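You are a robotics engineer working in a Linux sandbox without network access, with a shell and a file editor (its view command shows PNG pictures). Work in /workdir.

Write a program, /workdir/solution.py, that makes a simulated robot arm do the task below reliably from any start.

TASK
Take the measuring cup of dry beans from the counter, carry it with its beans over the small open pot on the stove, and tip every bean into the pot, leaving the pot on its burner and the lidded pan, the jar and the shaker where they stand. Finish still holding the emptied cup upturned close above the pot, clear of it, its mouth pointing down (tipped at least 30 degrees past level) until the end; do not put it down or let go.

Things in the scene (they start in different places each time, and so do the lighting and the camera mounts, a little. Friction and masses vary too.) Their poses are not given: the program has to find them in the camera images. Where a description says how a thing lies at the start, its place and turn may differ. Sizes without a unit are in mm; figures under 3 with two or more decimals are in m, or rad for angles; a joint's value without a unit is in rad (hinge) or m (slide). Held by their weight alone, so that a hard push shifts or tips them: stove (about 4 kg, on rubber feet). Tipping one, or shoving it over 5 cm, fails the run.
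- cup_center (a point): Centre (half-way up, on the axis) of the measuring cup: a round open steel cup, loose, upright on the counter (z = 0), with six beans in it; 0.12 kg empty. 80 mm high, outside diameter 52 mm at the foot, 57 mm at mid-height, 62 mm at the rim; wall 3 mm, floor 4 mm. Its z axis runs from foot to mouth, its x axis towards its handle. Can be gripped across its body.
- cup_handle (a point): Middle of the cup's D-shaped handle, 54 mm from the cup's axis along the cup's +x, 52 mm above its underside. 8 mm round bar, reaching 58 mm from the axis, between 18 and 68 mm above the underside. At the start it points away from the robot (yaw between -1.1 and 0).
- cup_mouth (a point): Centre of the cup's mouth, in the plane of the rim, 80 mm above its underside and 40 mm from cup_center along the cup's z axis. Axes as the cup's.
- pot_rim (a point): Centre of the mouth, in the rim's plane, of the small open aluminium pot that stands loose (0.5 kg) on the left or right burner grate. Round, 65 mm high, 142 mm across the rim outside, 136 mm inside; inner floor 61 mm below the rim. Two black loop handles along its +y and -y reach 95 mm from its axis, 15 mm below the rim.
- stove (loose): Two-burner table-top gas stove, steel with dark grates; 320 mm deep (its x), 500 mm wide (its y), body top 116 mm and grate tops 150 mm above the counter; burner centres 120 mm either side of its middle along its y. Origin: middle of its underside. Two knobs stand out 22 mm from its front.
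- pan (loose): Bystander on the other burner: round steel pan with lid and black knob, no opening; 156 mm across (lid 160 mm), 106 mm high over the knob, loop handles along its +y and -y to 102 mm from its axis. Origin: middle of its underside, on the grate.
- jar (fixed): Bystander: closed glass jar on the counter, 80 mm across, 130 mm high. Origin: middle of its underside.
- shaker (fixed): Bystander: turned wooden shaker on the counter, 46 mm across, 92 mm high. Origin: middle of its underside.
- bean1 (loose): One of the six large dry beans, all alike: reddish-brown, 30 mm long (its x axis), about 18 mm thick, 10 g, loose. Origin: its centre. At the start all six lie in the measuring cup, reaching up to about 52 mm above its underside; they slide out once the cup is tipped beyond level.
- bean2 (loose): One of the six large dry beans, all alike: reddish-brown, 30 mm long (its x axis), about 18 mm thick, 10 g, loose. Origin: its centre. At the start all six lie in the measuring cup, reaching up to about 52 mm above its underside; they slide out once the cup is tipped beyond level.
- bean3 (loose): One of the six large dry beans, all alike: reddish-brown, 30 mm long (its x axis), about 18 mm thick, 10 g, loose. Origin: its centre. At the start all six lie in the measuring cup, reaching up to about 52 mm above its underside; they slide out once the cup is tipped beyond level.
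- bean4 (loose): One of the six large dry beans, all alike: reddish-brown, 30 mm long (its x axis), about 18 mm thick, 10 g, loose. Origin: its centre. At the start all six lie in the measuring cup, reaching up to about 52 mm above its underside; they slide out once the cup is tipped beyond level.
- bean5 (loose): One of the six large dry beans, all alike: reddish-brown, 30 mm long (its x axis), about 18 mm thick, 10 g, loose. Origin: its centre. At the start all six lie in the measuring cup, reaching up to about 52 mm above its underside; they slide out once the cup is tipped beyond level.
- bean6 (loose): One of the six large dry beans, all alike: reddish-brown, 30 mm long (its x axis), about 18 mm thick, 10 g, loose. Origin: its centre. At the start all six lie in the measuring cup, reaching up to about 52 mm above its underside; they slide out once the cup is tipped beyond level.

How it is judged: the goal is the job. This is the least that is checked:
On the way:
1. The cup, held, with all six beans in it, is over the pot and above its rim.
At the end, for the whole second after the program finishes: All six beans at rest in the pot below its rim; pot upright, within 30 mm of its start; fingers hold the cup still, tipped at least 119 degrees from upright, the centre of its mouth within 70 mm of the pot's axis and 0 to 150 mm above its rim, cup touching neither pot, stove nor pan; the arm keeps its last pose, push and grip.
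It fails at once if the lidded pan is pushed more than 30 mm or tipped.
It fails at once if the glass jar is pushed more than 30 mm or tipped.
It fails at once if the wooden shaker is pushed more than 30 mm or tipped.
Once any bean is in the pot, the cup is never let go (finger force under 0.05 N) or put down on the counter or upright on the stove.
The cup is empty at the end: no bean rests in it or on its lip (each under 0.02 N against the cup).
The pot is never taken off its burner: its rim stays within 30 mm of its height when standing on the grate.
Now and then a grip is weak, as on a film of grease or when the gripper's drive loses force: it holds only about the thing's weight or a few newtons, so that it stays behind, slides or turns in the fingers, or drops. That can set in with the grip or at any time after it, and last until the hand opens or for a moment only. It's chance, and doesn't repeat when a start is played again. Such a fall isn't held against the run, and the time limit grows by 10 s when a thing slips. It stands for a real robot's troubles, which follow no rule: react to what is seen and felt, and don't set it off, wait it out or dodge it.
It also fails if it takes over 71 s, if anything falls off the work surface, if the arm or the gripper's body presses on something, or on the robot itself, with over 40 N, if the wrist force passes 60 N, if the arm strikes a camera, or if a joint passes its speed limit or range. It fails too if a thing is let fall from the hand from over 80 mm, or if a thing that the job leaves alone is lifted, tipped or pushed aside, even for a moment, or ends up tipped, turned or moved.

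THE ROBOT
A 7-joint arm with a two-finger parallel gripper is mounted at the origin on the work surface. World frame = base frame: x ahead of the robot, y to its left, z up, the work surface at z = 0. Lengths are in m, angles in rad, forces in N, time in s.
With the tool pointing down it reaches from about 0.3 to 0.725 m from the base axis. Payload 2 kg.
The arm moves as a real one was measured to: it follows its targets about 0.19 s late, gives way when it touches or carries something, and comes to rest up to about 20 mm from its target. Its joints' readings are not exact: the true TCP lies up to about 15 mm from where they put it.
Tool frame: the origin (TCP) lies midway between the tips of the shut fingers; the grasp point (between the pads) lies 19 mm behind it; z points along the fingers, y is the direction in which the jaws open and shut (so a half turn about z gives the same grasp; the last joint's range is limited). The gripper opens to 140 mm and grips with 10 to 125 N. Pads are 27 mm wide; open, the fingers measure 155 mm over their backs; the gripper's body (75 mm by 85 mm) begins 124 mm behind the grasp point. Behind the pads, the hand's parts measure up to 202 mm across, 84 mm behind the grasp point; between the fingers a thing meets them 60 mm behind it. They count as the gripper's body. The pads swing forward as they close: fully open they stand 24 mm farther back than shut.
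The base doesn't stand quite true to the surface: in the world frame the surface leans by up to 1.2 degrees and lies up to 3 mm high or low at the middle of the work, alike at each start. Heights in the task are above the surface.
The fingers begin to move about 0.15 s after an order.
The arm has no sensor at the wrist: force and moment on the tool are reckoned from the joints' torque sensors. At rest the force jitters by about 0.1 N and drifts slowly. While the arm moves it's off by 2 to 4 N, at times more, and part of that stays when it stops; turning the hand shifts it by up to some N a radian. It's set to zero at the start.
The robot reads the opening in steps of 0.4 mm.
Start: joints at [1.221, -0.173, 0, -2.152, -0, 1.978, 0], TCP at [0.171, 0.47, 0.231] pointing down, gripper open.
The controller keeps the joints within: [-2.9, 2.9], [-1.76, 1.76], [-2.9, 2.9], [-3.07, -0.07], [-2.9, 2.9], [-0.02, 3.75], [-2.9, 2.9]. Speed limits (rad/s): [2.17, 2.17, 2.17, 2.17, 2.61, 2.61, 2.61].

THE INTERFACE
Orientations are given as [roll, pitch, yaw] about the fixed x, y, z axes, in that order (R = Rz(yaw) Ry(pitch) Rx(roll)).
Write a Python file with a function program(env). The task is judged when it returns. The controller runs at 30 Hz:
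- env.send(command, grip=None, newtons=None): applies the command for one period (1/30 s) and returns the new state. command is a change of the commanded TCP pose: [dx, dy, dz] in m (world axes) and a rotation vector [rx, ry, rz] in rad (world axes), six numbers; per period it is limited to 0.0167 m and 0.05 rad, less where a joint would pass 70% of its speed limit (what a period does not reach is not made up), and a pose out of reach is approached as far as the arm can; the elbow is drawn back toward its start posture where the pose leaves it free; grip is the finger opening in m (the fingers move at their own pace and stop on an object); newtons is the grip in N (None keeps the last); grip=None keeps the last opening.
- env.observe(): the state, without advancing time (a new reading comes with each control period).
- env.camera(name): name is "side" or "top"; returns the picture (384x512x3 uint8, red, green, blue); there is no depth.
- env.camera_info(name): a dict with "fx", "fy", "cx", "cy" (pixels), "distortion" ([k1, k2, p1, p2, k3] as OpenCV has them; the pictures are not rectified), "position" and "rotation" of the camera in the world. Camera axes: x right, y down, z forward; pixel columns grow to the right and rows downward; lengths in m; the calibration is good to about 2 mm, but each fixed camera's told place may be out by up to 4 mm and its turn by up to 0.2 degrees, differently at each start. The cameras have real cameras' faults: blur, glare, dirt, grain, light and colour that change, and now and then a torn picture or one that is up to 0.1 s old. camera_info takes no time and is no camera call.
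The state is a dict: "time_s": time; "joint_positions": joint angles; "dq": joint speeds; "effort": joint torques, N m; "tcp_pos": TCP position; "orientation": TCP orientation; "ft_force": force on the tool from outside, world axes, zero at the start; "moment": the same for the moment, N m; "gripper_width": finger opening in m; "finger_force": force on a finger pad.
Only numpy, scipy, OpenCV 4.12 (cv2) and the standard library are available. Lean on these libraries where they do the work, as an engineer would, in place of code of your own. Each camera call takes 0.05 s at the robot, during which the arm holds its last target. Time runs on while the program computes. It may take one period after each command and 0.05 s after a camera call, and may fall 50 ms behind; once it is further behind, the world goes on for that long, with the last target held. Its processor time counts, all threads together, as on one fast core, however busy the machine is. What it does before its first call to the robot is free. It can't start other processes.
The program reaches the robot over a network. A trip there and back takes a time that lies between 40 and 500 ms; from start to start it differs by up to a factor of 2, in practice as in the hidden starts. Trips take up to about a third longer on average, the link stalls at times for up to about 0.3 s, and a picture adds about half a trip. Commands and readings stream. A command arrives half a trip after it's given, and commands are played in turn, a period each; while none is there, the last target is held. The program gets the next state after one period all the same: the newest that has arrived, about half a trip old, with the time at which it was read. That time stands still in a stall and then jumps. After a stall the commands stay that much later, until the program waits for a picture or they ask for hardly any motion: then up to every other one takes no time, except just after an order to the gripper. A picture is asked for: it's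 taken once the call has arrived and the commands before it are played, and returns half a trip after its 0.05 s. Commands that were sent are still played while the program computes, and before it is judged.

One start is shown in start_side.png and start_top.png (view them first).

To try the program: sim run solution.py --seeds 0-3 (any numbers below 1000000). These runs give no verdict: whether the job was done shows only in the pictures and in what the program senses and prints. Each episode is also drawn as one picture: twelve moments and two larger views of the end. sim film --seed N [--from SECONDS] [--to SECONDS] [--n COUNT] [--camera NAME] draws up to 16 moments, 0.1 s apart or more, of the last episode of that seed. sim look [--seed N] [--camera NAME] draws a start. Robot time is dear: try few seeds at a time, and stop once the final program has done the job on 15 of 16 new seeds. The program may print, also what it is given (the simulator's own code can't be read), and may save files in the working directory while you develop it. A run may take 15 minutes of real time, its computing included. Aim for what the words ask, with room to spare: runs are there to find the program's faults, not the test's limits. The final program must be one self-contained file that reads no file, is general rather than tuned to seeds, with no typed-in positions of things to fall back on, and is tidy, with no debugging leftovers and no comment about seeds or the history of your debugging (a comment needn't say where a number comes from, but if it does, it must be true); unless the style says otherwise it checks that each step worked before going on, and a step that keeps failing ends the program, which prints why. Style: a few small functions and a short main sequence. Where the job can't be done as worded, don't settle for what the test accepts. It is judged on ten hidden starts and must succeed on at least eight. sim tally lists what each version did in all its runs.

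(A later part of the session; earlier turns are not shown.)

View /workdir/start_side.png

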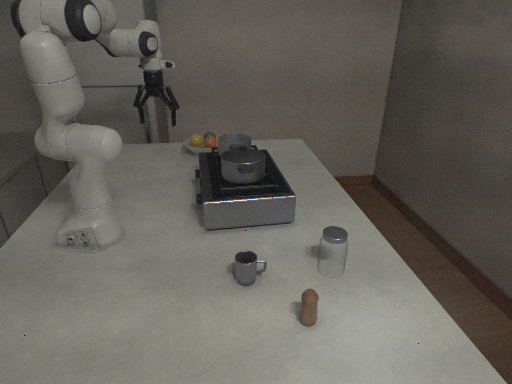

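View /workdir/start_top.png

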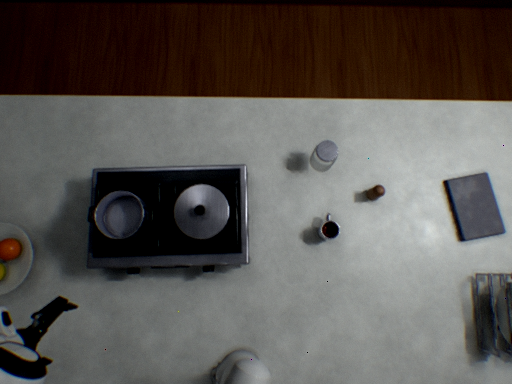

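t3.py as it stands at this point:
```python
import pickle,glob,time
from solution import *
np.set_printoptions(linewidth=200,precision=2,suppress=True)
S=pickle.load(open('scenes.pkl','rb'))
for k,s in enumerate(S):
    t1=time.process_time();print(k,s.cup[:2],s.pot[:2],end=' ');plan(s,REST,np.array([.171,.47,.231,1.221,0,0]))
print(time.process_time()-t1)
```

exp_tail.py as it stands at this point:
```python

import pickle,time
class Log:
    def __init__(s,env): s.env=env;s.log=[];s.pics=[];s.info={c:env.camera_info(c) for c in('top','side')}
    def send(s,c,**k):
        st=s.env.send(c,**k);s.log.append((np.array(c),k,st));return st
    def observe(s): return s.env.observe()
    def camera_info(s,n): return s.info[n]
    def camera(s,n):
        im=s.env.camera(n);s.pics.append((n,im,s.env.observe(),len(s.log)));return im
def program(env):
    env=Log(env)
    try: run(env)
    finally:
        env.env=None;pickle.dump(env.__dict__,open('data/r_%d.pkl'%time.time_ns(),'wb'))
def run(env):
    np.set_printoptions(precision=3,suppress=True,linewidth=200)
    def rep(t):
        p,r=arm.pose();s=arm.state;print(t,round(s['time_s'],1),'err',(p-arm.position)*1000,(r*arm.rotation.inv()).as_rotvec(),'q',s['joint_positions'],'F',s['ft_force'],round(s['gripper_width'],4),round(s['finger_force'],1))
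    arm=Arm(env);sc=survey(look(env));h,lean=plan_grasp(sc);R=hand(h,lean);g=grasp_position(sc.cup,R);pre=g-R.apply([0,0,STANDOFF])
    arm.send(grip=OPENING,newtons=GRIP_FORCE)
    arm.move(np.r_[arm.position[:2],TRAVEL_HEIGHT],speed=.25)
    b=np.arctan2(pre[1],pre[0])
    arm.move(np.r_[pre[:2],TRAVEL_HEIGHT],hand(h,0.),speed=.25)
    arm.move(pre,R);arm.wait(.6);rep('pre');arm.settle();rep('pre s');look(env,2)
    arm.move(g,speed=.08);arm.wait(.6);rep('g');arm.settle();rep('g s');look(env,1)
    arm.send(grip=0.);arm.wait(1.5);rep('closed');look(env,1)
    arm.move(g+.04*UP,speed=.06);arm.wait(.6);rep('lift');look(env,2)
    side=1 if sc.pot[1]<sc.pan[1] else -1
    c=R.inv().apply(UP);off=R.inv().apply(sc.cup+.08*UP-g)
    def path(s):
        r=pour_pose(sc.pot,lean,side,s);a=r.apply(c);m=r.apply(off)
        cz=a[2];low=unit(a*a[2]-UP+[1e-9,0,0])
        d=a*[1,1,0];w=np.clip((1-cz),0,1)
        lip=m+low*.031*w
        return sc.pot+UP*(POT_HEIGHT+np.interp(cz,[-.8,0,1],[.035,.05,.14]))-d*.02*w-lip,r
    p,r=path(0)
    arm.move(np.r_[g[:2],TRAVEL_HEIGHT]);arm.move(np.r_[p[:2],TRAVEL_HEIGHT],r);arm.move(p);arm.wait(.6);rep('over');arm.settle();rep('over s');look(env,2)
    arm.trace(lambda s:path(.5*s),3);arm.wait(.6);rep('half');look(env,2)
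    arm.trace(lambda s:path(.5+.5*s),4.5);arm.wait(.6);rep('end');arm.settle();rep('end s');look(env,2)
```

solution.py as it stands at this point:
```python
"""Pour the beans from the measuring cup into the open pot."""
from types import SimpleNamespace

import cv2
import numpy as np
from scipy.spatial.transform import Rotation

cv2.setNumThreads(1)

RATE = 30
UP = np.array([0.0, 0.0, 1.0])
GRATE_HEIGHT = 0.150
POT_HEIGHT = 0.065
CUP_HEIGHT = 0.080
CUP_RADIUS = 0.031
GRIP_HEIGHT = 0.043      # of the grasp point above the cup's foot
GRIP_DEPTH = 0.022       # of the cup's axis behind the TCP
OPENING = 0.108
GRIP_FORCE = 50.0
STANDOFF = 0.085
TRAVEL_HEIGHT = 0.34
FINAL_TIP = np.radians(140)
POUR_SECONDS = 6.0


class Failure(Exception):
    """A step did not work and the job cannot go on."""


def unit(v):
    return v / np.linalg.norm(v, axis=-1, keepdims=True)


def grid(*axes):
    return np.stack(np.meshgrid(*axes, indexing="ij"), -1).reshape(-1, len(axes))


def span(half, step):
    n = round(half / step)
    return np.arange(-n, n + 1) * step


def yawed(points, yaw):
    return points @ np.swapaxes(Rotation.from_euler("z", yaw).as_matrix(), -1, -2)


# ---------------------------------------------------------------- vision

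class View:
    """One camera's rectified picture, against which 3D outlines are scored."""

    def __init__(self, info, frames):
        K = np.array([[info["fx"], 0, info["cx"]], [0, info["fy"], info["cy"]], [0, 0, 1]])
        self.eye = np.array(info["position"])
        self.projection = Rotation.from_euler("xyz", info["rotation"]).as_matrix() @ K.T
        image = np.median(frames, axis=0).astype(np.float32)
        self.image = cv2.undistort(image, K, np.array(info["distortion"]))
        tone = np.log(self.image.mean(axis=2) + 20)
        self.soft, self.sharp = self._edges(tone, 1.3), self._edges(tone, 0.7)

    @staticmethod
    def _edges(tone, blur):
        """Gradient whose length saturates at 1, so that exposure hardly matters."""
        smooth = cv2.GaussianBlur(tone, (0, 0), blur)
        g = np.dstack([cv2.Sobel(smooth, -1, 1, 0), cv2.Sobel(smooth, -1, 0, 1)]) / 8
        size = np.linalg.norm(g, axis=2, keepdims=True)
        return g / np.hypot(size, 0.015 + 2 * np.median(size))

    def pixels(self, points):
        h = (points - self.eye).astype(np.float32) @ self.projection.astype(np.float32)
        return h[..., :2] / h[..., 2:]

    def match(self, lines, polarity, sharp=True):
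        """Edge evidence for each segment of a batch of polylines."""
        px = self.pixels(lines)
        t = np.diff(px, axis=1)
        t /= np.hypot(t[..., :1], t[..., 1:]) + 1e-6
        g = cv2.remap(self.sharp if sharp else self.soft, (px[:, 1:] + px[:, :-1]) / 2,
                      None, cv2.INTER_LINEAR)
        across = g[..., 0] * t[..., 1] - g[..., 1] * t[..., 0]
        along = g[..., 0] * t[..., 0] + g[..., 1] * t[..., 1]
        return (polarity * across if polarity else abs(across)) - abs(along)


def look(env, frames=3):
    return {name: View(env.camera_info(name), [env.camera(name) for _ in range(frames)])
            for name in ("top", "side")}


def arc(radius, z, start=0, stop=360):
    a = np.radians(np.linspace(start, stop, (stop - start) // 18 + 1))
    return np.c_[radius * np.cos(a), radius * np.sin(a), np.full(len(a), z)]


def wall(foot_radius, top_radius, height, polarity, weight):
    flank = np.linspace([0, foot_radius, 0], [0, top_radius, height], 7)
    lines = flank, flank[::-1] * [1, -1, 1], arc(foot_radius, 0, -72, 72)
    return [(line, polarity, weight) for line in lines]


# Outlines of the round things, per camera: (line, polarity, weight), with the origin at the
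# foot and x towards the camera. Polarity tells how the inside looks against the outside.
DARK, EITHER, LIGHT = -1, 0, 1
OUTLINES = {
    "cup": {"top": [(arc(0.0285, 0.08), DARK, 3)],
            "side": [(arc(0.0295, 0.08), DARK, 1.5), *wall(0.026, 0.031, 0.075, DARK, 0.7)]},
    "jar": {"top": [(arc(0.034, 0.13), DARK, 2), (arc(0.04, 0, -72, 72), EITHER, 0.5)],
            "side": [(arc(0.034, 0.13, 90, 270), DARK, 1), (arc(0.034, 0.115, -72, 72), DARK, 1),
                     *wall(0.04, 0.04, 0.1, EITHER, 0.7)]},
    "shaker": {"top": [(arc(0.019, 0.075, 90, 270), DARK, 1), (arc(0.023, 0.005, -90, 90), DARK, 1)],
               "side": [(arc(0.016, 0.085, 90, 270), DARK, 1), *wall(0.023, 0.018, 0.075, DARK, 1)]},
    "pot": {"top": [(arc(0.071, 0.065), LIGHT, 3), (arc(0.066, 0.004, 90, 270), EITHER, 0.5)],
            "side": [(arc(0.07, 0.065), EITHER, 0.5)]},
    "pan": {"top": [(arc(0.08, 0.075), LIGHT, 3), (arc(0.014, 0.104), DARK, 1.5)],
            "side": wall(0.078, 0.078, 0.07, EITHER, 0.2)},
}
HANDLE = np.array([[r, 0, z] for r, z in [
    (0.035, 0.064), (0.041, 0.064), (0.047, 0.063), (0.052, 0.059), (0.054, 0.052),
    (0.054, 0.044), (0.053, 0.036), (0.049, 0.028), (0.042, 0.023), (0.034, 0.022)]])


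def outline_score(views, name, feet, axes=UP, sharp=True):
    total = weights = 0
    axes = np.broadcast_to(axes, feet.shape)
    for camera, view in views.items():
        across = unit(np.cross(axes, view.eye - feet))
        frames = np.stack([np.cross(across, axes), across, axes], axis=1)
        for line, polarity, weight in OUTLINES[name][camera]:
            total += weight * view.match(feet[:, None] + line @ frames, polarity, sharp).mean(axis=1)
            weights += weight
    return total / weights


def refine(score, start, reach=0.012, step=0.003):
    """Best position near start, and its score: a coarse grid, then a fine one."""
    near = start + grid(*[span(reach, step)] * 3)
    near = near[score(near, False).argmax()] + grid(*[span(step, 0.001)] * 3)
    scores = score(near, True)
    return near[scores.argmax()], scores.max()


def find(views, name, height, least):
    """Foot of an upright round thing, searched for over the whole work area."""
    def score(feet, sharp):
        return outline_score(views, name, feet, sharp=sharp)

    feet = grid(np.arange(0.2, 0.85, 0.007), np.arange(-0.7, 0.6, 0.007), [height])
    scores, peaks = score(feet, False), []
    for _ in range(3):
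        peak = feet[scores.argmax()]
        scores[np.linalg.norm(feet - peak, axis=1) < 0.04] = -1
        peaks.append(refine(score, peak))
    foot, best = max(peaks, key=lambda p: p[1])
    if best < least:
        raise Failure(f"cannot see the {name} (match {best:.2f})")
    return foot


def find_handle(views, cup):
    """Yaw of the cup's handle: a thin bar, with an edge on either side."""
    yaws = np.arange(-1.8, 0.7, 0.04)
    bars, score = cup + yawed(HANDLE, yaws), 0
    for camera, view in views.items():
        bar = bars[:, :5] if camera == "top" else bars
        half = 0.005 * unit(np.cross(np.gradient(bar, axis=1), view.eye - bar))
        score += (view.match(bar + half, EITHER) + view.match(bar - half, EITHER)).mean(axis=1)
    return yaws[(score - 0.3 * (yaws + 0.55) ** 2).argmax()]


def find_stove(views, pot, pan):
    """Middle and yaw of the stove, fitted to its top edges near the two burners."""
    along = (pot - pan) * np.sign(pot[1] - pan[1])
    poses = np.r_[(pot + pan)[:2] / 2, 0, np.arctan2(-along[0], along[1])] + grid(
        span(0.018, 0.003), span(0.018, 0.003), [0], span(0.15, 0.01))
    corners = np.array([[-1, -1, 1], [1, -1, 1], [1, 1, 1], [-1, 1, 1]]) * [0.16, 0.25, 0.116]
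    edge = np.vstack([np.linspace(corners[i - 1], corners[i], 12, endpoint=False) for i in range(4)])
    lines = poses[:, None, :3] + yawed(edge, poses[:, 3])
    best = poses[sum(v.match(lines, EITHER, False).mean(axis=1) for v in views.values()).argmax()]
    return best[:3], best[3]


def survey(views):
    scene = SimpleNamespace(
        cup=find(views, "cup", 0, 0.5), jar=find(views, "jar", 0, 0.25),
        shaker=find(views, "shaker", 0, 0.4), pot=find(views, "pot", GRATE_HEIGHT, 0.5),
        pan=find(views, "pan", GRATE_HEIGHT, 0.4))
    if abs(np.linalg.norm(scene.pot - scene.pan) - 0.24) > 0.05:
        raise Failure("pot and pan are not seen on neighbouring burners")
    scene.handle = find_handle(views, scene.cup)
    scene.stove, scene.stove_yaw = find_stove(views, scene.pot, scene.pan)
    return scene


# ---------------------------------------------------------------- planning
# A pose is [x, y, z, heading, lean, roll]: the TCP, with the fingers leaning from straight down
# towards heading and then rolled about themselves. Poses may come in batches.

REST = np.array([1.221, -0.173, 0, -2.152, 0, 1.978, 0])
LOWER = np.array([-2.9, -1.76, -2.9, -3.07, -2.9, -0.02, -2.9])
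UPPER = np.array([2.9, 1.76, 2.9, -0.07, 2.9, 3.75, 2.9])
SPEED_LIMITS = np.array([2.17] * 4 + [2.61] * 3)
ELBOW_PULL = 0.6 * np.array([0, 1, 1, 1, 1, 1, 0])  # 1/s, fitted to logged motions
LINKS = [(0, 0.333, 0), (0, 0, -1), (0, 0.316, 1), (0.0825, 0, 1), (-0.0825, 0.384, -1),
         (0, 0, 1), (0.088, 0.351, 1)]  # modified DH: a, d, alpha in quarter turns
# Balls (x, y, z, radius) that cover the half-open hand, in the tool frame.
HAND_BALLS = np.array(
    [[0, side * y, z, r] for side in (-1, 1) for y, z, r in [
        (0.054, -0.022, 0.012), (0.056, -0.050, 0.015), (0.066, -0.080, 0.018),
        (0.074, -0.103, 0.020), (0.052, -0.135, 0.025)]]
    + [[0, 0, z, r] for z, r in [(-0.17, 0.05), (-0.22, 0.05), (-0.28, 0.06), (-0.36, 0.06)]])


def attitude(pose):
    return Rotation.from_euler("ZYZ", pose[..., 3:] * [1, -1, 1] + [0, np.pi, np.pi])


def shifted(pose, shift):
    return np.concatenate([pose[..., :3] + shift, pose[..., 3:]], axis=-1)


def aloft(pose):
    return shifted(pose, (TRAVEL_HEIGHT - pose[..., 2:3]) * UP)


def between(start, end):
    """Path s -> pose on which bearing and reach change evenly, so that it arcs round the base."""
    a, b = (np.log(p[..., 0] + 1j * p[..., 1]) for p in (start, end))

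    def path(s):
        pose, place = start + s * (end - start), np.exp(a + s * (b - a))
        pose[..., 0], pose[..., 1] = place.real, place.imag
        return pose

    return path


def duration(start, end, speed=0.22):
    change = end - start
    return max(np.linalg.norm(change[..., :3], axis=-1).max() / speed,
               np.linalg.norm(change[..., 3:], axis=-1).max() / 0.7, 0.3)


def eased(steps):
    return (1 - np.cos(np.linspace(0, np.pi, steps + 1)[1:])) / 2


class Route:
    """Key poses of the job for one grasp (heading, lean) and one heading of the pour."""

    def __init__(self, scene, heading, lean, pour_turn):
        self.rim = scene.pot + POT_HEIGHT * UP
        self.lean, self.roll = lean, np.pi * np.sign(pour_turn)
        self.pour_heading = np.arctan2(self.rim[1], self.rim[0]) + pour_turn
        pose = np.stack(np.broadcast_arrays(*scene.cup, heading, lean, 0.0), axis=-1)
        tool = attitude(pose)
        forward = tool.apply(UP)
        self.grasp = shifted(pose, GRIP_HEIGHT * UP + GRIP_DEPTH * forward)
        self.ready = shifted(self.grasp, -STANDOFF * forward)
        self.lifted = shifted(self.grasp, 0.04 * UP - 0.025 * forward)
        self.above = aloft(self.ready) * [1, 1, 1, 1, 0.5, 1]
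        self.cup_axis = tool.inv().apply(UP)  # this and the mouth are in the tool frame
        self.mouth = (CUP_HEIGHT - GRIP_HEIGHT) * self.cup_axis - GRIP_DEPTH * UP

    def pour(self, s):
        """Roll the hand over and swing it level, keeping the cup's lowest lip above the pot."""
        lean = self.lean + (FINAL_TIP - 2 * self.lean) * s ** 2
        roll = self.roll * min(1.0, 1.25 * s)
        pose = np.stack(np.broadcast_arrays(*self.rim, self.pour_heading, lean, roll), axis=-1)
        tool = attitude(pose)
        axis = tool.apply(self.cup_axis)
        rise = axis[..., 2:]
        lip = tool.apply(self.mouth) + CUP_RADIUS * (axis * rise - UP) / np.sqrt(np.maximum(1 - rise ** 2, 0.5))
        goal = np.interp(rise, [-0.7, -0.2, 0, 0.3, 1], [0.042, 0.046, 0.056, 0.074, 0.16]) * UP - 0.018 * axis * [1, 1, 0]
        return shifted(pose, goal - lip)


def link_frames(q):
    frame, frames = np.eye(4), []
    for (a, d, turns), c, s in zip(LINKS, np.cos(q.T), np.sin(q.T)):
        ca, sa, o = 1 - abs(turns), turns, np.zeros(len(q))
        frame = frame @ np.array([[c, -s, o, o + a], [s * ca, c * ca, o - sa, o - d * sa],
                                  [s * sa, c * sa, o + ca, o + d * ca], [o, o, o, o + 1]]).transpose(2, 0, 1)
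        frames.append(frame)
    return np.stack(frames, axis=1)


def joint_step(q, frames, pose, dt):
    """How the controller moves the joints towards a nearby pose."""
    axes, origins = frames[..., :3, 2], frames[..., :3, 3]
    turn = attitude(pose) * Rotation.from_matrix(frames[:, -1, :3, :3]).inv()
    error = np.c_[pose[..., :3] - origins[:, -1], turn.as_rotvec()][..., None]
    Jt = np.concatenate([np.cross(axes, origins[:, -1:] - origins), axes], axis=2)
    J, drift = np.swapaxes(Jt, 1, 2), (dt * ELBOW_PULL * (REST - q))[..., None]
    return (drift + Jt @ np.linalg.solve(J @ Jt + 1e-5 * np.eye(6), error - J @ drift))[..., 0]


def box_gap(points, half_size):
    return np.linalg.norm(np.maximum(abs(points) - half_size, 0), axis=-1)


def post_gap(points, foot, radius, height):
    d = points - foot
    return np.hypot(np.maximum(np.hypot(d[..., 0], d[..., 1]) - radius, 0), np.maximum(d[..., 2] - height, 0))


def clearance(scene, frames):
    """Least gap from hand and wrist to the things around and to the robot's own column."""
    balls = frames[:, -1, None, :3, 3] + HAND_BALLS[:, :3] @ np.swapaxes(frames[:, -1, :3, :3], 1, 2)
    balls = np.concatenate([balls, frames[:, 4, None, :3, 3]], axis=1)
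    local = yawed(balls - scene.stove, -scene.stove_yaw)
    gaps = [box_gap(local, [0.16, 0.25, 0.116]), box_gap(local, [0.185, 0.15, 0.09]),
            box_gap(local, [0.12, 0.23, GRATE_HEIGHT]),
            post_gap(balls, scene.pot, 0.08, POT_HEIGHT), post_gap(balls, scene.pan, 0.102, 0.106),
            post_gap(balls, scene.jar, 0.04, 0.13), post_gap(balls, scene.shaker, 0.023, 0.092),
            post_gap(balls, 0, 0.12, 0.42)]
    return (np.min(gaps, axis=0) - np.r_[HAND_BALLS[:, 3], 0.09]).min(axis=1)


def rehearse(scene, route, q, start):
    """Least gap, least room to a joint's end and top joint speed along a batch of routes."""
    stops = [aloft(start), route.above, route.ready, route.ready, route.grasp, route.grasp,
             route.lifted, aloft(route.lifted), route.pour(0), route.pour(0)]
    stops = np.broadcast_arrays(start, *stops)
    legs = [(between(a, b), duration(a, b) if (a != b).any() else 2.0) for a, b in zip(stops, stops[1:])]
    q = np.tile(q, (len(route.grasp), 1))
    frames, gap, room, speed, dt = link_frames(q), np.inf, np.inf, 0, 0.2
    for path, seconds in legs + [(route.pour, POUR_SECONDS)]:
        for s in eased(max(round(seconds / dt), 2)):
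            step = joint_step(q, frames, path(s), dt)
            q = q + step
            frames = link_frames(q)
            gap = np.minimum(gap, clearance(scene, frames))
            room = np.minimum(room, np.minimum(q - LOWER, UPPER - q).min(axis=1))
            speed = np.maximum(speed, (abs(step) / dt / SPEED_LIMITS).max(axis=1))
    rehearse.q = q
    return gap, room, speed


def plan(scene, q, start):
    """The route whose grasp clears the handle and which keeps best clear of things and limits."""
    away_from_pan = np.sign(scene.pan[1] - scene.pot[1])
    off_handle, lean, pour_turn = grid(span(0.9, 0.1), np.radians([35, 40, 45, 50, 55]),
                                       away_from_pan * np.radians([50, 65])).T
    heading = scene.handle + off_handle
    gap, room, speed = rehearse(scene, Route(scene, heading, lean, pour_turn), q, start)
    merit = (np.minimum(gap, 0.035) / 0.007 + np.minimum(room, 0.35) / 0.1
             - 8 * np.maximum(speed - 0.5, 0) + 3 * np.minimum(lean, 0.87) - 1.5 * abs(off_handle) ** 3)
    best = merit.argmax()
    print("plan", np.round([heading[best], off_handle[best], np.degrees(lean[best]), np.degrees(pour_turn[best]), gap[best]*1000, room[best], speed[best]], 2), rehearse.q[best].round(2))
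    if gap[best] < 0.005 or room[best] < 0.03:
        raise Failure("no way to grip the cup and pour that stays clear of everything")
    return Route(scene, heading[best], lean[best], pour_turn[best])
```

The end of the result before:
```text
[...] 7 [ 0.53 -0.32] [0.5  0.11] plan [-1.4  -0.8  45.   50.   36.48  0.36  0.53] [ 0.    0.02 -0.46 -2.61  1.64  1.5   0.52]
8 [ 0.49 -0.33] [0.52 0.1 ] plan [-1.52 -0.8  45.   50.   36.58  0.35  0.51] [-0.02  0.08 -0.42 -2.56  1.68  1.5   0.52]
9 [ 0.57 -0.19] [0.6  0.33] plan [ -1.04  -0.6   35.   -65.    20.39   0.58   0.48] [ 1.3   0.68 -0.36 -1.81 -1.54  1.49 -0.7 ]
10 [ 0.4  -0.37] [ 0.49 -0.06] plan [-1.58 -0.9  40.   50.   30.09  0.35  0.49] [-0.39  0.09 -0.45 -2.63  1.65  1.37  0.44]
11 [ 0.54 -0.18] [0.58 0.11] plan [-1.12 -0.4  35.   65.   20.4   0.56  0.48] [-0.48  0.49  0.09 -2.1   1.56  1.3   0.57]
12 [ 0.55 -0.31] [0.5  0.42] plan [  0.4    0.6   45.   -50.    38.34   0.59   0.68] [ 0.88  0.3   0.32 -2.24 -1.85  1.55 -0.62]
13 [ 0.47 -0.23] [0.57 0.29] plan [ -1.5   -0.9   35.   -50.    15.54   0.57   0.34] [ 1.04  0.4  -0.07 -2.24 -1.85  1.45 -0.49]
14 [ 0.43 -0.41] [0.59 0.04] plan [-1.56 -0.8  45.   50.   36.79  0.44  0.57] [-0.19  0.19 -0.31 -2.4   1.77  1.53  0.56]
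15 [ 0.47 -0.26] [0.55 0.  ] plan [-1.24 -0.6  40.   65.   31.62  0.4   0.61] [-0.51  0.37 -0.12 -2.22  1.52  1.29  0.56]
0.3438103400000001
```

```bash
cd /workdir; python3 - <<'E'
s=open('solution.py').read()
a=s.index('def between');b=s.index('def eased')
s=s[:a]+'''def between(start, end, bulge=0.0):
    """Path s -> pose that arcs round the base; bulge swings its middle farther out."""
    a, b = (np.log(p[..., 0] + 1j * p[..., 1]) for p in (start, end))

    def path(s):
        pose, place = start + s * (end - start), np.exp(a + s * (b - a) + bulge * np.sin(np.pi * s))
        pose[..., 0], pose[..., 1] = place.real, place.imag
        return pose

    return path


'''+s[b:]
s=s.replace('''one grasp (heading, lean) and one heading of the pour."""

    def __init__(self, scene, heading, lean, pour_turn):
        self.rim = scene.pot + POT_HEIGHT * UP
''','''one choice of grasp, carrying arc and heading of the pour."""

    def __init__(self, scene, start, heading, lean, bulge, pour_turn):
        self.rim = scene.pot + POT_HEIGHT * UP
''')
s=s.replace("        self.above = aloft(self.ready) * [1, 1, 1, 1, 0.5, 1]\n","")
s=s.replace('''GRIP_DEPTH * UP

''','''GRIP_DEPTH * UP
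        start, above = np.broadcast_arrays(start, aloft(self.ready) * [1, 1, 1, 1, 0.5, 1])
        self.approach = [(between(start, aloft(start)), 0.8), (between(aloft(start), above), 3.5),
                         (between(above, self.ready), 1.8)]
        self.carry = [(between(self.lifted, aloft(self.lifted)), 1.8),
                      (between(aloft(self.lifted), self.pour(0), bulge), 4.5)]

''')
a=s.index('def rehearse');b=s.index('    q = np.tile(q')
s=s[:a]+'''def rehearse(scene, route, q):
    """Least gap, least room to a joint's end and top joint speed along a batch of routes."""
    pick = [(between(route.ready, route.grasp), 4.0), (between(route.grasp, route.lifted), 3.0)]
    legs = route.approach + pick + route.carry + [(route.pour, POUR_SECONDS)]
'''+s[b:]
s=s.replace("in legs + [(route.pour, POUR_SECONDS)]:","in legs:").replace("eased(max(round(seconds / dt), 2))","eased(round(seconds / dt))")
s=s.replace('''    off_handle, lean, pour_turn = grid(span(0.9, 0.1), np.radians([35, 40, 45, 50, 55]),
                                       away_from_pan * np.radians([50, 65])).T
    heading = scene.handle + off_handle
    gap, room, speed = rehearse(scene, Route(scene, heading, lean, pour_turn), q, start)
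''','''    choices = grid(scene.handle + span(0.9, 0.1), np.radians([35, 40, 45, 50, 55]), [0, 0.2],
                   away_from_pan * np.radians([50, 65]))
    off_handle, lean, bulge = choices[:, 0] - scene.handle, choices[:, 1], choices[:, 2]
    gap, room, speed = rehearse(scene, Route(scene, start, *choices.T), q)
''').replace("abs(off_handle) ** 3)","abs(off_handle) ** 3 - bulge)").replace("heading[best], off_handle[best], np.degrees(lean[best]), np.degrees(pour_turn[best])","choices[best,0], off_handle[best], np.degrees(lean[best]), bulge[best], np.degrees(choices[best,3])").replace("Route(scene, heading[best], lean[best], pour_turn[best])","Route(scene, start, *choices[best])")
open('solution.py','w').write(s)
E
python3 t3.py
```

```text
0 [ 0.58 -0.23] [0.64 0.26] plan [  0.42   0.9   45.     0.   -50.    34.92   0.43   0.61] [-1.13 -1.33  1.69 -2.16 -0.84  2.66 -0.85]
1 [ 0.32 -0.31] [0.63 0.35] plan [  0.26   0.9   45.     0.   -50.    35.37   0.3    0.52] [-1.08 -1.41  1.67 -2.08 -0.69  2.7  -0.96]
2 [ 0.43 -0.19] [0.61 0.28] plan [ -1.4   -0.6   45.     0.   -50.    36.48   0.37   0.34] [ 0.96  0.34 -0.07 -2.17 -1.8   1.66 -0.61]
3 [ 0.57 -0.34] [0.62 0.34] plan [ -0.04  -0.4   35.     0.   -50.    17.83   0.69   0.6 ] [ 1.14  0.54 -0.22 -2.01 -1.86  1.58 -0.55]
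4 [ 0.44 -0.34] [0.66 0.28] plan [  0.16   0.4   45.     0.   -50.    35.27   0.38   0.53] [-1.17 -1.38  1.67 -2.1  -0.73  2.69 -0.94]
5 [ 0.5  -0.17] [0.58 0.29] plan [  0.5    0.5   45.     0.   -50.    37.48   0.38   0.49] [ 0.65  0.28  0.31 -2.26 -1.84  1.55 -0.61]
6 [ 0.51 -0.29] [ 0.62 -0.03] plan [-1.14 -0.1  40.    0.   50.   22.66  0.47  0.47] [-0.42  0.29 -0.17 -2.33  1.83  1.46  0.53]
7 [ 0.53 -0.32] [0.5  0.11] plan [-1.2  -0.6  45.    0.   50.   36.53  0.36  0.48] [ 0.07  0.02 -0.53 -2.61  1.64  1.5   0.52]
8 [ 0.49 -0.33] [0.52 0.1 ] plan [-1.32 -0.6  45.    0.   50.   36.66  0.36  0.45] [ 0.05  0.08 -0.49 -2.56  1.68  1.49  0.52]
9 [ 0.57 -0.19] [0.6  0.33] plan [  0.36   0.8   45.     0.   -65.    35.51   0.41   0.61] [-1.11 -1.35  1.73 -1.92 -0.49  2.31 -1.18]
10 [ 0.4  -0.37] [ 0.49 -0.06] plan [ 0.02  0.7  45.    0.   50.   36.22  0.35  0.49] [-0.47 -0.01 -0.36 -2.65  1.61  1.5   0.51]
11 [ 0.54 -0.18] [0.58 0.11] plan [-0.92 -0.2  40.    0.   50.   19.8   0.43  0.51] [-0.13  0.25 -0.24 -2.4   1.8   1.43  0.51]
12 [ 0.55 -0.31] [0.5  0.42] plan [  0.4    0.6   45.     0.   -50.    37.76   0.6    0.54] [-0.73 -1.13  1.7  -2.26 -1.08  2.53 -0.71]
13 [ 0.47 -0.23] [0.57 0.29] plan [  0.3    0.9   45.     0.   -50.    37.5    0.26   0.48] [ 0.65  0.28  0.33 -2.27 -1.83  1.54 -0.61]
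14 [ 0.43 -0.41] [0.59 0.04] plan [-1.46 -0.7  45.    0.   50.   36.9   0.44  0.46] [-0.14  0.19 -0.35 -2.4   1.78  1.52  0.56]
15 [ 0.47 -0.26] [0.55 0.  ] plan [-1.14 -0.5  40.    0.   65.   31.63  0.35  0.48] [-0.49  0.37 -0.14 -2.22  1.53  1.28  0.56]
0.7359013389999998
```

```bash
cd /workdir; sed -i 's/LOWER = np.array(\[-2.9, -1.76/LOWER = np.array([-2.9, -1.0/' solution.py; python3 t3.py; sed -i 's/\[0, 0.2\]/[0, 0.3]/' solution.py; python3 t3.py
```

```text
0 [ 0.58 -0.23] [0.64 0.26] plan [  0.42   0.9   40.     0.2  -50.    31.58   0.71   0.6 ] [ 1.01  0.46 -0.18 -2.09 -1.82  1.62 -0.56]
1 [ 0.32 -0.31] [0.63 0.35] plan [ -1.54  -0.9   40.     0.   -50.    27.2    0.15   0.35] [ 1.13  0.51 -0.22 -2.   -1.83  1.67 -0.59]
2 [ 0.43 -0.19] [0.61 0.28] plan [ -1.4   -0.6   45.     0.   -50.    36.48   0.37   0.34] [ 0.96  0.34 -0.07 -2.17 -1.8   1.66 -0.61]
3 [ 0.57 -0.34] [0.62 0.34] plan [ -0.04  -0.4   35.     0.   -50.    17.83   0.69   0.6 ] [ 1.14  0.54 -0.22 -2.01 -1.86  1.58 -0.55]
4 [ 0.44 -0.34] [0.66 0.28] plan [  0.16   0.4   40.     0.   -50.    31.62   0.37   0.52] [ 0.98  0.48 -0.16 -2.02 -1.84  1.64 -0.6 ]
5 [ 0.5  -0.17] [0.58 0.29] plan [  0.5    0.5   40.     0.   -50.    31.64   0.4    0.45] [ 0.8   0.34  0.17 -2.25 -1.86  1.48 -0.56]
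6 [ 0.51 -0.29] [ 0.62 -0.03] plan [-1.14 -0.1  40.    0.   50.   22.66  0.47  0.47] [-0.42  0.29 -0.17 -2.33  1.83  1.46  0.53]
7 [ 0.53 -0.32] [0.5  0.11] plan [-1.1  -0.5  40.    0.2  50.   31.52  0.42  0.52] [-0.15  0.11 -0.32 -2.59  1.68  1.39  0.45]
8 [ 0.49 -0.33] [0.52 0.1 ] plan [-1.22 -0.5  40.    0.   50.   31.54  0.32  0.47] [-0.08  0.16 -0.37 -2.54  1.72  1.38  0.46]
9 [ 0.57 -0.19] [0.6  0.33] plan [  0.26   0.7   40.     0.   -65.    31.64   0.34   0.63] [ 1.23  0.61 -0.27 -1.82 -1.54  1.52 -0.74]
10 [ 0.4  -0.37] [ 0.49 -0.06] plan [ 0.02  0.7  40.    0.   65.   31.55  0.36  0.46] [-0.72  0.26 -0.12 -2.36  1.43  1.26  0.52]
11 [ 0.54 -0.18] [0.58 0.11] plan [-0.92 -0.2  40.    0.   50.   19.8   0.43  0.51] [-0.13  0.25 -0.24 -2.4   1.8   1.43  0.51]
12 [ 0.55 -0.31] [0.5  0.42] plan [  0.3    0.5   40.     0.   -50.    31.69   0.46   0.46] [ 0.98  0.36  0.22 -2.23 -1.88  1.47 -0.57]
13 [ 0.47 -0.23] [0.57 0.29] plan [  0.3    0.9   40.     0.   -50.    31.64   0.29   0.47] [ 0.79  0.33  0.19 -2.26 -1.86  1.47 -0.56]
14 [ 0.43 -0.41] [0.59 0.04] plan [-1.46 -0.7  45.    0.   50.   36.9   0.33  0.46] [-0.14  0.19 -0.35 -2.4   1.78  1.52  0.56]
15 [ 0.47 -0.26] [0.55 0.  ] plan [-1.14 -0.5  40.    0.2  50.   31.54  0.35  0.53] [-0.35  0.2  -0.26 -2.49  1.75  1.41  0.47]
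0.7389950120000002
0 [ 0.58 -0.23] [0.64 0.26] plan [  0.42   0.9   40.     0.3  -50.    31.57   0.71   0.51] [ 1.04  0.46 -0.21 -2.09 -1.81  1.63 -0.56]
1 [ 0.32 -0.31] [0.63 0.35] plan [ -1.54  -0.9   40.     0.   -50.    27.2    0.15   0.35] [ 1.13  0.51 -0.22 -2.   -1.83  1.67 -0.59]
2 [ 0.43 -0.19] [0.61 0.28] plan [ -1.4   -0.6   45.     0.   -50.    36.48   0.37   0.34] [ 0.96  0.34 -0.07 -2.17 -1.8   1.66 -0.61]
3 [ 0.57 -0.34] [0.62 0.34] plan [ -0.04  -0.4   35.     0.   -50.    17.83   0.69   0.6 ] [ 1.14  0.54 -0.22 -2.01 -1.86  1.58 -0.55]
4 [ 0.44 -0.34] [0.66 0.28] plan [  0.16   0.4   40.     0.   -50.    31.62   0.37   0.52] [ 0.98  0.48 -0.16 -2.02 -1.84  1.64 -0.6 ]
5 [ 0.5  -0.17] [0.58 0.29] plan [  0.5    0.5   40.     0.   -50.    31.64   0.4    0.45] [ 0.8   0.34  0.17 -2.25 -1.86  1.48 -0.56]
6 [ 0.51 -0.29] [ 0.62 -0.03] plan [-1.14 -0.1  40.    0.   50.   22.66  0.47  0.47] [-0.42  0.29 -0.17 -2.33  1.83  1.46  0.53]
7 [ 0.53 -0.32] [0.5  0.11] plan [-1.1  -0.5  40.    0.3  50.   31.52  0.43  0.52] [-0.21  0.11 -0.26 -2.59  1.67  1.4   0.45]
8 [ 0.49 -0.33] [0.52 0.1 ] plan [-1.22 -0.5  40.    0.   50.   31.54  0.32  0.47] [-0.08  0.16 -0.37 -2.54  1.72  1.38  0.46]
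9 [ 0.57 -0.19] [0.6  0.33] plan [  0.26   0.7   40.     0.   -65.    31.64   0.34   0.63] [ 1.23  0.61 -0.27 -1.82 -1.54  1.52 -0.74]
10 [ 0.4  -0.37] [ 0.49 -0.06] plan [ 0.02  0.7  40.    0.   65.   31.55  0.36  0.46] [-0.72  0.26 -0.12 -2.36  1.43  1.26  0.52]
11 [ 0.54 -0.18] [0.58 0.11] plan [-0.92 -0.2  40.    0.   50.   19.8   0.43  0.51] [-0.13  0.25 -0.24 -2.4   1.8   1.43  0.51]
12 [ 0.55 -0.31] [0.5  0.42] plan [  0.3    0.5   40.     0.   -50.    31.69   0.46   0.46] [ 0.98  0.36  0.22 -2.23 -1.88  1.47 -0.57]
13 [ 0.47 -0.23] [0.57 0.29] plan [  0.3    0.9   40.     0.   -50.    31.64   0.29   0.47] [ 0.79  0.33  0.19 -2.26 -1.86  1.47 -0.56]
14 [ 0.43 -0.41] [0.59 0.04] plan [-1.46 -0.7  45.    0.   50.   36.9   0.33  0.46] [-0.14  0.19 -0.35 -2.4   1.78  1.52  0.56]
15 [ 0.47 -0.26] [0.55 0.  ] plan [-1.14 -0.5  40.    0.   50.   31.56  0.3   0.48] [-0.27  0.2  -0.35 -2.49  1.76  1.39  0.47]
0.8870092179999993
```

```bash
cd /workdir; python3 - <<'E'
s=open('solution.py').read()
s=s.replace('''def between(start, end, bulge=0.0):
    """Path s -> pose that arcs round the base; bulge swings its middle farther out."""
    a, b = (np.log(p[..., 0] + 1j * p[..., 1]) for p in (start, end))
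''','''def between(start, end, mid_reach=None):
    """Path s -> pose that arcs round the base, if asked passing it at a given distance."""
    a, b = (np.log(p[..., 0] + 1j * p[..., 1]) for p in (start, end))
    bulge = np.log(mid_reach) - (a + b).real / 2 if mid_reach else 0
''')
s=s.replace("self.pour(0), bulge)","self.pour(0), CARRY_REACH)").replace("lean, bulge, pour_turn","lean, pour_turn").replace("grasp, carrying arc and heading","grasp and heading")
s=s.replace(" [0, 0.3],\n","\n").replace("off_handle, lean, bulge = choices[:, 0] - scene.handle, choices[:, 1], choices[:, 2]","off_handle, lean = choices[:, 0] - scene.handle, choices[:, 1]").replace(" - bulge)",")").replace("bulge[best], np.degrees(choices[best,3])","np.degrees(choices[best,2])")
s=s.replace("FINAL_TIP =","CARRY_REACH = 0.69       # keeps the wrist away from the base while the hand swings round\nFINAL_TIP =",1)
open('solution.py','w').write(s)
E
python3 t3.py
```

```text
0 [ 0.58 -0.23] [0.64 0.26] plan [  0.42   0.9   40.   -50.    31.61   0.71   0.6 ] [ 0.94  0.45 -0.11 -2.1  -1.84  1.6  -0.57]
1 [ 0.32 -0.31] [0.63 0.35] plan [ -1.54  -0.9   40.   -50.    27.2    0.15   0.35] [ 1.15  0.51 -0.23 -2.   -1.82  1.67 -0.59]
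2 [ 0.43 -0.19] [0.61 0.28] plan [ -1.4   -0.6   45.   -50.    36.46   0.37   0.34] [ 0.97  0.35 -0.08 -2.17 -1.8   1.66 -0.61]
3 [ 0.57 -0.34] [0.62 0.34] plan [ -0.04  -0.4   35.   -50.    17.83   0.69   0.6 ] [ 1.14  0.54 -0.22 -2.01 -1.86  1.58 -0.55]
4 [ 0.44 -0.34] [0.66 0.28] plan [  0.06   0.3   40.   -50.    31.6    0.35   0.57] [ 1.01  0.49 -0.19 -2.02 -1.83  1.65 -0.6 ]
5 [ 0.5  -0.17] [0.58 0.29] plan [  0.4    0.4   40.   -50.    31.58   0.32   0.56] [ 0.94  0.33  0.03 -2.25 -1.83  1.52 -0.55]
6 [ 0.51 -0.29] [ 0.62 -0.03] plan [-1.14 -0.1  40.   50.   22.66  0.47  0.55] [-0.51  0.29 -0.07 -2.32  1.81  1.49  0.52]
7 [ 0.53 -0.32] [0.5  0.11] plan [-1.1  -0.5  40.   50.   31.52  0.42  0.52] [-0.15  0.11 -0.32 -2.59  1.68  1.39  0.45]
8 [ 0.49 -0.33] [0.52 0.1 ] plan [-1.22 -0.5  40.   50.   31.53  0.49  0.54] [-0.18  0.16 -0.27 -2.54  1.71  1.4   0.46]
9 [ 0.57 -0.19] [0.6  0.33] plan [  0.36   0.8   40.   -50.    31.6    0.51   0.61] [ 1.02  0.4  -0.06 -2.12 -1.85  1.58 -0.59]
10 [ 0.4  -0.37] [ 0.49 -0.06] plan [ 0.02  0.7  40.   65.   31.54  0.36  0.46] [-0.74  0.26 -0.1  -2.37  1.43  1.26  0.52]
11 [ 0.54 -0.18] [0.58 0.11] plan [-0.82 -0.1  35.   65.   20.38  0.41  0.48] [-0.51  0.49  0.13 -2.1   1.55  1.32  0.57]
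12 [ 0.55 -0.31] [0.5  0.42] plan [  0.3    0.5   45.   -50.    38.29   0.36   0.64] [ 0.88  0.3   0.31 -2.24 -1.85  1.55 -0.62]
13 [ 0.47 -0.23] [0.57 0.29] plan [  0.3    0.9   40.   -50.    31.58   0.29   0.58] [ 0.93  0.33  0.04 -2.26 -1.84  1.51 -0.55]
14 [ 0.43 -0.41] [0.59 0.04] plan [-1.36 -0.6  40.   50.   31.55  0.49  0.54] [-0.4   0.26 -0.11 -2.39  1.79  1.46  0.5 ]
15 [ 0.47 -0.26] [0.55 0.  ] plan [-1.14 -0.5  40.   50.   31.54  0.35  0.56] [-0.37  0.19 -0.24 -2.49  1.74  1.41  0.47]
0.3626046949999999
```

```bash
cd /workdir; python3 - <<'E'
s=open('solution.py').read()
s=s.replace('''def survey(views):''','''def finger_outline(view, position, tool, width):
    """Silhouette edges of both fingertips, as lines of equal point count."""
    lines, tip = [], -0.024 * (width / 0.14) ** 2.3  # the pads swing back as they open
    for side in (-1, 1):
        box = grid([-0.0135, 0.0135], side * (width / 2 + np.array([0, 0.0075])), [tip, tip - 0.04])
        corners = position + tool.apply(box)
        hull = cv2.convexHull(view.pixels(corners), clockwise=True, returnPoints=False).ravel()
        for a, b in zip(hull, np.roll(hull, -1)):
            if tip in (box[a, 2], box[b, 2]):
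                lines.append(np.linspace(corners[a], corners[b], 7))
    return lines


def find_hand_error(views, position, tool, width):
    """Where the dark fingers are seen, less where the joint readings put them."""
    outlines = [(view, line) for view in views.values() for line in finger_outline(view, position, tool, width)]
    lengths = [np.linalg.norm(np.ptp(view.pixels(line), axis=0)) for view, line in outlines]

    def score(shifts, sharp):
        evidence = [view.match(shifts[:, None] + line, DARK, sharp).mean(axis=1) for view, line in outlines]
        return np.average(evidence, axis=0, weights=lengths) - 0.05 * (shifts ** 2).sum(axis=1) / 0.015 ** 2

    return refine(score, np.zeros(3), reach=0.018)


def find_held_cup(views, centre, jaws):
    """Shift and turn about the jaws of a cup that should hang upright at centre, and the match."""
    fits = []
    for turn in span(0.6, 0.15):
        axis = Rotation.from_rotvec(turn * jaws).apply(UP)
        place, match = refine(lambda places, sharp: outline_score(
            views, "cup", places - CUP_HEIGHT / 2 * axis, axis, sharp), centre, reach=0.02, step=0.004)
        fits.append((match - 0.1 * abs(turn), place - centre, turn))
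    return max(fits, key=lambda fit: fit[0])


def survey(views):''')
s+='''

# ---------------------------------------------------------------- motion

class Arm:
    """Streams smooth motions and trims away the arm's standing error."""

    def __init__(self, env):
        self.env, self.state = env, env.observe()
        position, tool = self.measured()
        self.pose = np.r_[position, tool.as_euler("xyz")[2], 0, 0]

    def measured(self):
        return np.array(self.state["tcp_pos"]), Rotation.from_euler("xyz", self.state["orientation"])

    def send(self, shift=(0, 0, 0), turn=(0, 0, 0), **grip):
        self.state = self.env.send(np.r_[shift, turn], **grip)

    def wait(self, seconds):
        for _ in range(round(seconds * RATE)):
            self.send()

    def follow(self, legs, stop=None):
        """Run through (path, seconds) legs; return False if stop() ends them early."""
        for path, seconds in legs:
            for s in eased(round(seconds * RATE)):
                last, self.pose = self.pose, path(s)
                self.send((self.pose - last)[:3], (attitude(self.pose) * attitude(last).inv()).as_rotvec())
                if stop and stop():
                    return False
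        return True

    def move(self, pose, seconds, stop=None):
        return self.follow([(between(self.pose, pose), seconds)], stop)

    def settle(self, seconds=1.5, tolerance=0.002):
        """Nudge the target until the measured pose is the wanted one; return the miss."""
        self.wait(0.4)
        for _ in range(round(seconds * RATE)):
            position, tool = self.measured()
            shift, turn = self.pose[:3] - position, (attitude(self.pose) * tool.inv()).as_rotvec()
            if np.linalg.norm(shift) < tolerance and np.linalg.norm(turn) < 10 * tolerance:
                break
            self.send(0.06 * shift, 0.06 * turn)
        return np.linalg.norm(shift)
'''
open('solution.py','w').write(s)
t=open('exp_tail.py').read()
t=t[:t.index('    def rep(t)')]+'''    def rep(t):
        p,r=arm.measured();s=arm.state;print(t,round(s['time_s'],1),'err',(p-arm.pose[:3])*1000,round((r*attitude(arm.pose).inv()).magnitude(),3),'q',s['joint_positions'].round(2),'F',s['ft_force'].round(1),round(s['gripper_width'],4),round(s['finger_force'],1))
    arm=Arm(env);sc=survey(look(env));route=plan(sc,arm.state['joint_positions'],arm.pose);env.sc=vars(sc);env.route={k:v for k,v in vars(route).items() if k not in('approach','carry')}
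    arm.send(grip=OPENING,newtons=GRIP_FORCE)
    arm.follow(route.approach);arm.settle();rep('ready')
    V=look(env,2);print('hand',find_hand_error(V,*arm.measured(),arm.state['gripper_width']))
    arm.move(route.grasp,1.3);arm.settle();rep('g')
    arm.send(grip=0.);arm.wait(1.0);rep('closed')
    arm.move(route.lifted,1.);arm.wait(.5);rep('lift');V=look(env,2)
    p,r=arm.measured();print('held',find_held_cup(V,p+r.apply(route.mouth-.04*route.cup_axis),r.apply([0,1,0])))
    arm.follow(route.carry);rep('over');arm.settle(1,.004);rep('over');look(env,2)
    arm.follow([(route.pour,POUR_SECONDS)]);arm.wait(.5);rep('end');arm.settle(1,.004);look(env,2)
    arm.move(shifted(arm.pose,[-.12,0,.1]),1.2);arm.wait(.4);look(env,2)
'''
open('exp_tail.py','w').write(t)
E
mkdir -p old; mv data/r_* old; cat solution.py exp_tail.py > exp.py; sim run exp.py --seeds 0-3 
```

```text
seed 0: ran (38.8 s, 1.77 s of it while the program computed)
  peaks (forces smoothed over 0.04 s; joint_speed as a share of its limit): {'wrist_N': 3.52, 'joint_speed': 0.35}
  printed:
    plan [ -1.54  -0.9   40.   -50.    27.19   0.15   0.35] [ 1.14  0.51 -0.23 -2.   -1.82  1.67 -0.59]
    ready 10.6 err [ 0.476 -1.789 -0.144] 0.002 q [-0.63 -0.38  0.3  -2.9  -1.09  2.53  2.12] F [ -0.9 -12.3   4.6] 0.108 0.0
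    hand (array([-0.001,  0.006, -0.005]), np.float64(0.6508584765328301))
    g 13.6 err [1.761 0.627 0.363] 0.002 q [-0.68 -0.05  0.16 -2.77 -1.55  2.57  2.45] F [ -1.5 -11.5   4.1] 0.108 0.0
    closed 14.6 err [ 2.293 -0.179  0.627] 0.005 q [-0.65 -0.05  0.12 -2.77 -1.56  2.57  2.45] F [ -2.  -11.1   5.9] 0.0558 49.9
    lift 16.1 err [11.482  1.938 -9.941] 0.03 q [-0.58 -0.25  0.1  -2.83 -1.3   2.58  2.21] F [ -0.5 -10.4   0.9] 0.0558 49.9
    held (np.float64(0.3993563950061798), array([ 0.001, -0.002, -0.001]), np.float64(0.0))
    over 23.4 err [ 21.859 -13.719 -11.072] 0.036 q [ 0.38  0.2   0.33 -1.73 -0.78  2.16  1.44] F [ 3.2 -6.5  1.3] 0.0558 49.9
    over 24.8 err [ 5.565  3.294 -0.391] 0.012 q [ 0.57  0.18  0.17 -1.74 -0.78  2.14  1.45] F [ 2.2 -6.3  1.6] 0.0558 49.9
    end 32.3 err [-11.531  -8.758   1.275] 0.06 q [ 1.1   0.42 -0.18 -2.07 -1.81  1.7  -0.61] F [-0.2 -7.4 -7.3] 0.0554 49.5
seed 1: ran (38.95 s, 1.8 s of it while the program computed)
  peaks (forces smoothed over 0.04 s; joint_speed as a share of its limit): {'wrist_N': 3.65, 'joint_speed': 0.58}
  printed:
    plan [  0.42   0.9   40.   -50.    31.61   0.71   0.6 ] [ 0.94  0.45 -0.11 -2.1  -1.84  1.6  -0.57]
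    ready 10.1 err [-0.341  1.082 -1.34 ] 0.006 q [-0.36  0.14 -0.29 -2.36  1.24  2.46 -2.08] F [-5.  -1.1 -2.2] 0.108 0.0
    hand (array([ 0.002,  0.006, -0.012]), np.float64(0.5450684594578213))
    g 13.9 err [ 1.19  -0.008  1.52 ] 0.01 q [-0.53  0.35 -0.   -2.24  1.42  2.58 -2.2 ] F [-4.7  0.4 -2.1] 0.108 0.0
    closed 14.9 err [ 2.948 -2.084  0.726] 0.013 q [-0.57  0.35  0.04 -2.23  1.42  2.6  -2.2 ] F [-5.2  0.2 -2.4] 0.0575 49.7
    lift 16.4 err [  8.186 -12.346 -13.48 ] 0.035 q [-0.61  0.24  0.05 -2.27  1.27  2.59 -2.07] F [-5.4 -1.3 -3.6] 0.0575 49.7
    held (np.float64(0.5466705274581909), array([ 0.006,  0.015, -0.007]), np.float64(0.3))
    over 23.8 err [  0.742 -14.899 -13.065] 0.039 q [-0.04  0.09  0.64 -1.9  -0.8   2.16  1.45] F [-5.9  2.3 -4.1] 0.0575 49.8
    over 25.2 err [ 4.282  2.962 -2.162] 0.004 q [ 0.27  0.1   0.36 -1.85 -0.8   2.14  1.49] F [-6.8  3.4 -3.8] 0.0575 49.7
    end 32.8 err [ 1.075 -2.69   0.954] 0.06 q [ 0.96  0.4  -0.14 -2.11 -1.81  1.67 -0.59] F [-5.1  9.2 -1.9] 0.0572 49.3
seed 2: ran (40.42 s, 1.59 s of it while the program computed)
  peaks (forces smoothed over 0.04 s; joint_speed as a share of its limit): {'wrist_N': 4.69, 'joint_speed': 0.5}
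  printed:
    plan [ -0.04  -0.4   35.   -50.    17.83   0.69   0.6 ] [ 1.14  0.54 -0.22 -2.01 -1.86  1.58 -0.55]
    ready 10.2 err [-0.636  1.521 -0.491] 0.003 q [-0.4   0.11 -0.22 -2.36  1.2   2.77 -1.66] F [-2.1 -2.5 -1.5] 0.108 0.0
    hand (array([ 0.001, -0.002,  0.001]), np.float64(0.5455052482287089))
    g 14.3 err [ 1.073 -0.123  1.454] 0.01 q [-0.56  0.36  0.01 -2.18  1.43  2.86 -1.85] F [-1.7 -1.4 -0.6] 0.108 0.0
    closed 15.4 err [ 0.853 -1.062  0.098] 0.011 q [-0.6   0.36  0.05 -2.18  1.41  2.87 -1.85] F [-1.8 -1.   0.1] 0.0572 49.9
    lift 16.8 err [  6.813 -11.003  -9.422] 0.032 q [-0.62  0.24  0.06 -2.24  1.18  2.87 -1.63] F [-1.7 -1.8 -2.3] 0.0572 49.8
    held (np.float64(0.3491356825828552), array([ 0.007,  0.002, -0.004]), np.float64(-0.15))
    over 24.4 err [  3.887 -29.346 -10.159] 0.031 q [ 0.19  0.14  0.49 -1.77 -0.68  2.11  1.31] F [-1.9 -2.1 -1.5] 0.0572 49.8
    over 25.8 err [ 3.19  -2.537  1.162] 0.016 q [ 0.47  0.17  0.25 -1.7  -0.69  2.08  1.36] F [-2.2 -1.9 -1.7] 0.0572 49.8
    end 33.6 err [ 1.819  1.022 -1.804] 0.052 q [ 1.16  0.51 -0.24 -2.01 -1.83  1.64 -0.57] F [-2.4  1.7 -1.3] 0.0572 49.5
seed 3: ran (38.07 s, 1.61 s of it while the program computed)
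  peaks (forces smoothed over 0.04 s; joint_speed as a share of its limit): {'wrist_N': 4.15, 'joint_speed': 0.34}
  printed:
    plan [ -1.4   -0.6   45.   -50.    36.46   0.37   0.34] [ 0.97  0.35 -0.08 -2.17 -1.8   1.66 -0.61]
    ready 10.3 err [ 1.23  -0.275  1.488] 0.005 q [-0.07 -0.1   0.2  -2.66 -1.08  2.24  2.38] F [-1.9 -2.2 -0.4] 0.108 0.0
    hand (array([-0.004,  0.001, -0.004]), np.float64(0.732553069750468))
    g 13.7 err [1.733 0.911 0.281] 0.005 q [-0.08  0.1   0.02 -2.61 -1.36  2.35  2.53] F [-1.5 -1.5 -1.6] 0.108 0.0
    closed 14.7 err [ 2.293 -1.253  0.526] 0.008 q [-0.07  0.1   0.01 -2.61 -1.36  2.36  2.53] F [-2.  -0.9 -0.9] 0.0568 49.9
    lift 16.2 err [ 14.125   1.096 -13.005] 0.037 q [-0.02 -0.04  0.01 -2.63 -1.22  2.34  2.4 ] F [-1.4 -3.5 -2. ] 0.0568 49.9
    held (np.float64(0.4498993611335754), array([-0.011, -0.01 , -0.002]), np.float64(0.15))
    over 23.6 err [ 12.044  -3.77  -14.008] 0.04 q [ 0.45  0.06  0.22 -1.94 -0.87  2.17  1.59] F [ 0.2 -2.4 -3. ] 0.0568 49.9
    over 24.9 err [ 1.508  2.916 -1.399] 0.011 q [ 0.54  0.02  0.15 -1.98 -0.88  2.18  1.59] F [-0.9 -2.1 -2.9] 0.0568 49.9
    end 32.2 err [-0.369 -2.807  2.791] 0.07 q [ 0.98  0.31 -0.09 -2.15 -1.74  1.71 -0.68] F [-0.5 -1.2 -4.1] 0.0565 49.5
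seed 0 drawn, picture: /workdir/pics/film_22_0.png
seed 1 drawn, picture: /workdir/pics/film_22_1.png
seed 2 drawn, picture: /workdir/pics/film_22_2.png
seed 3 drawn, picture: /workdir/pics/film_22_3.png
4 run
```

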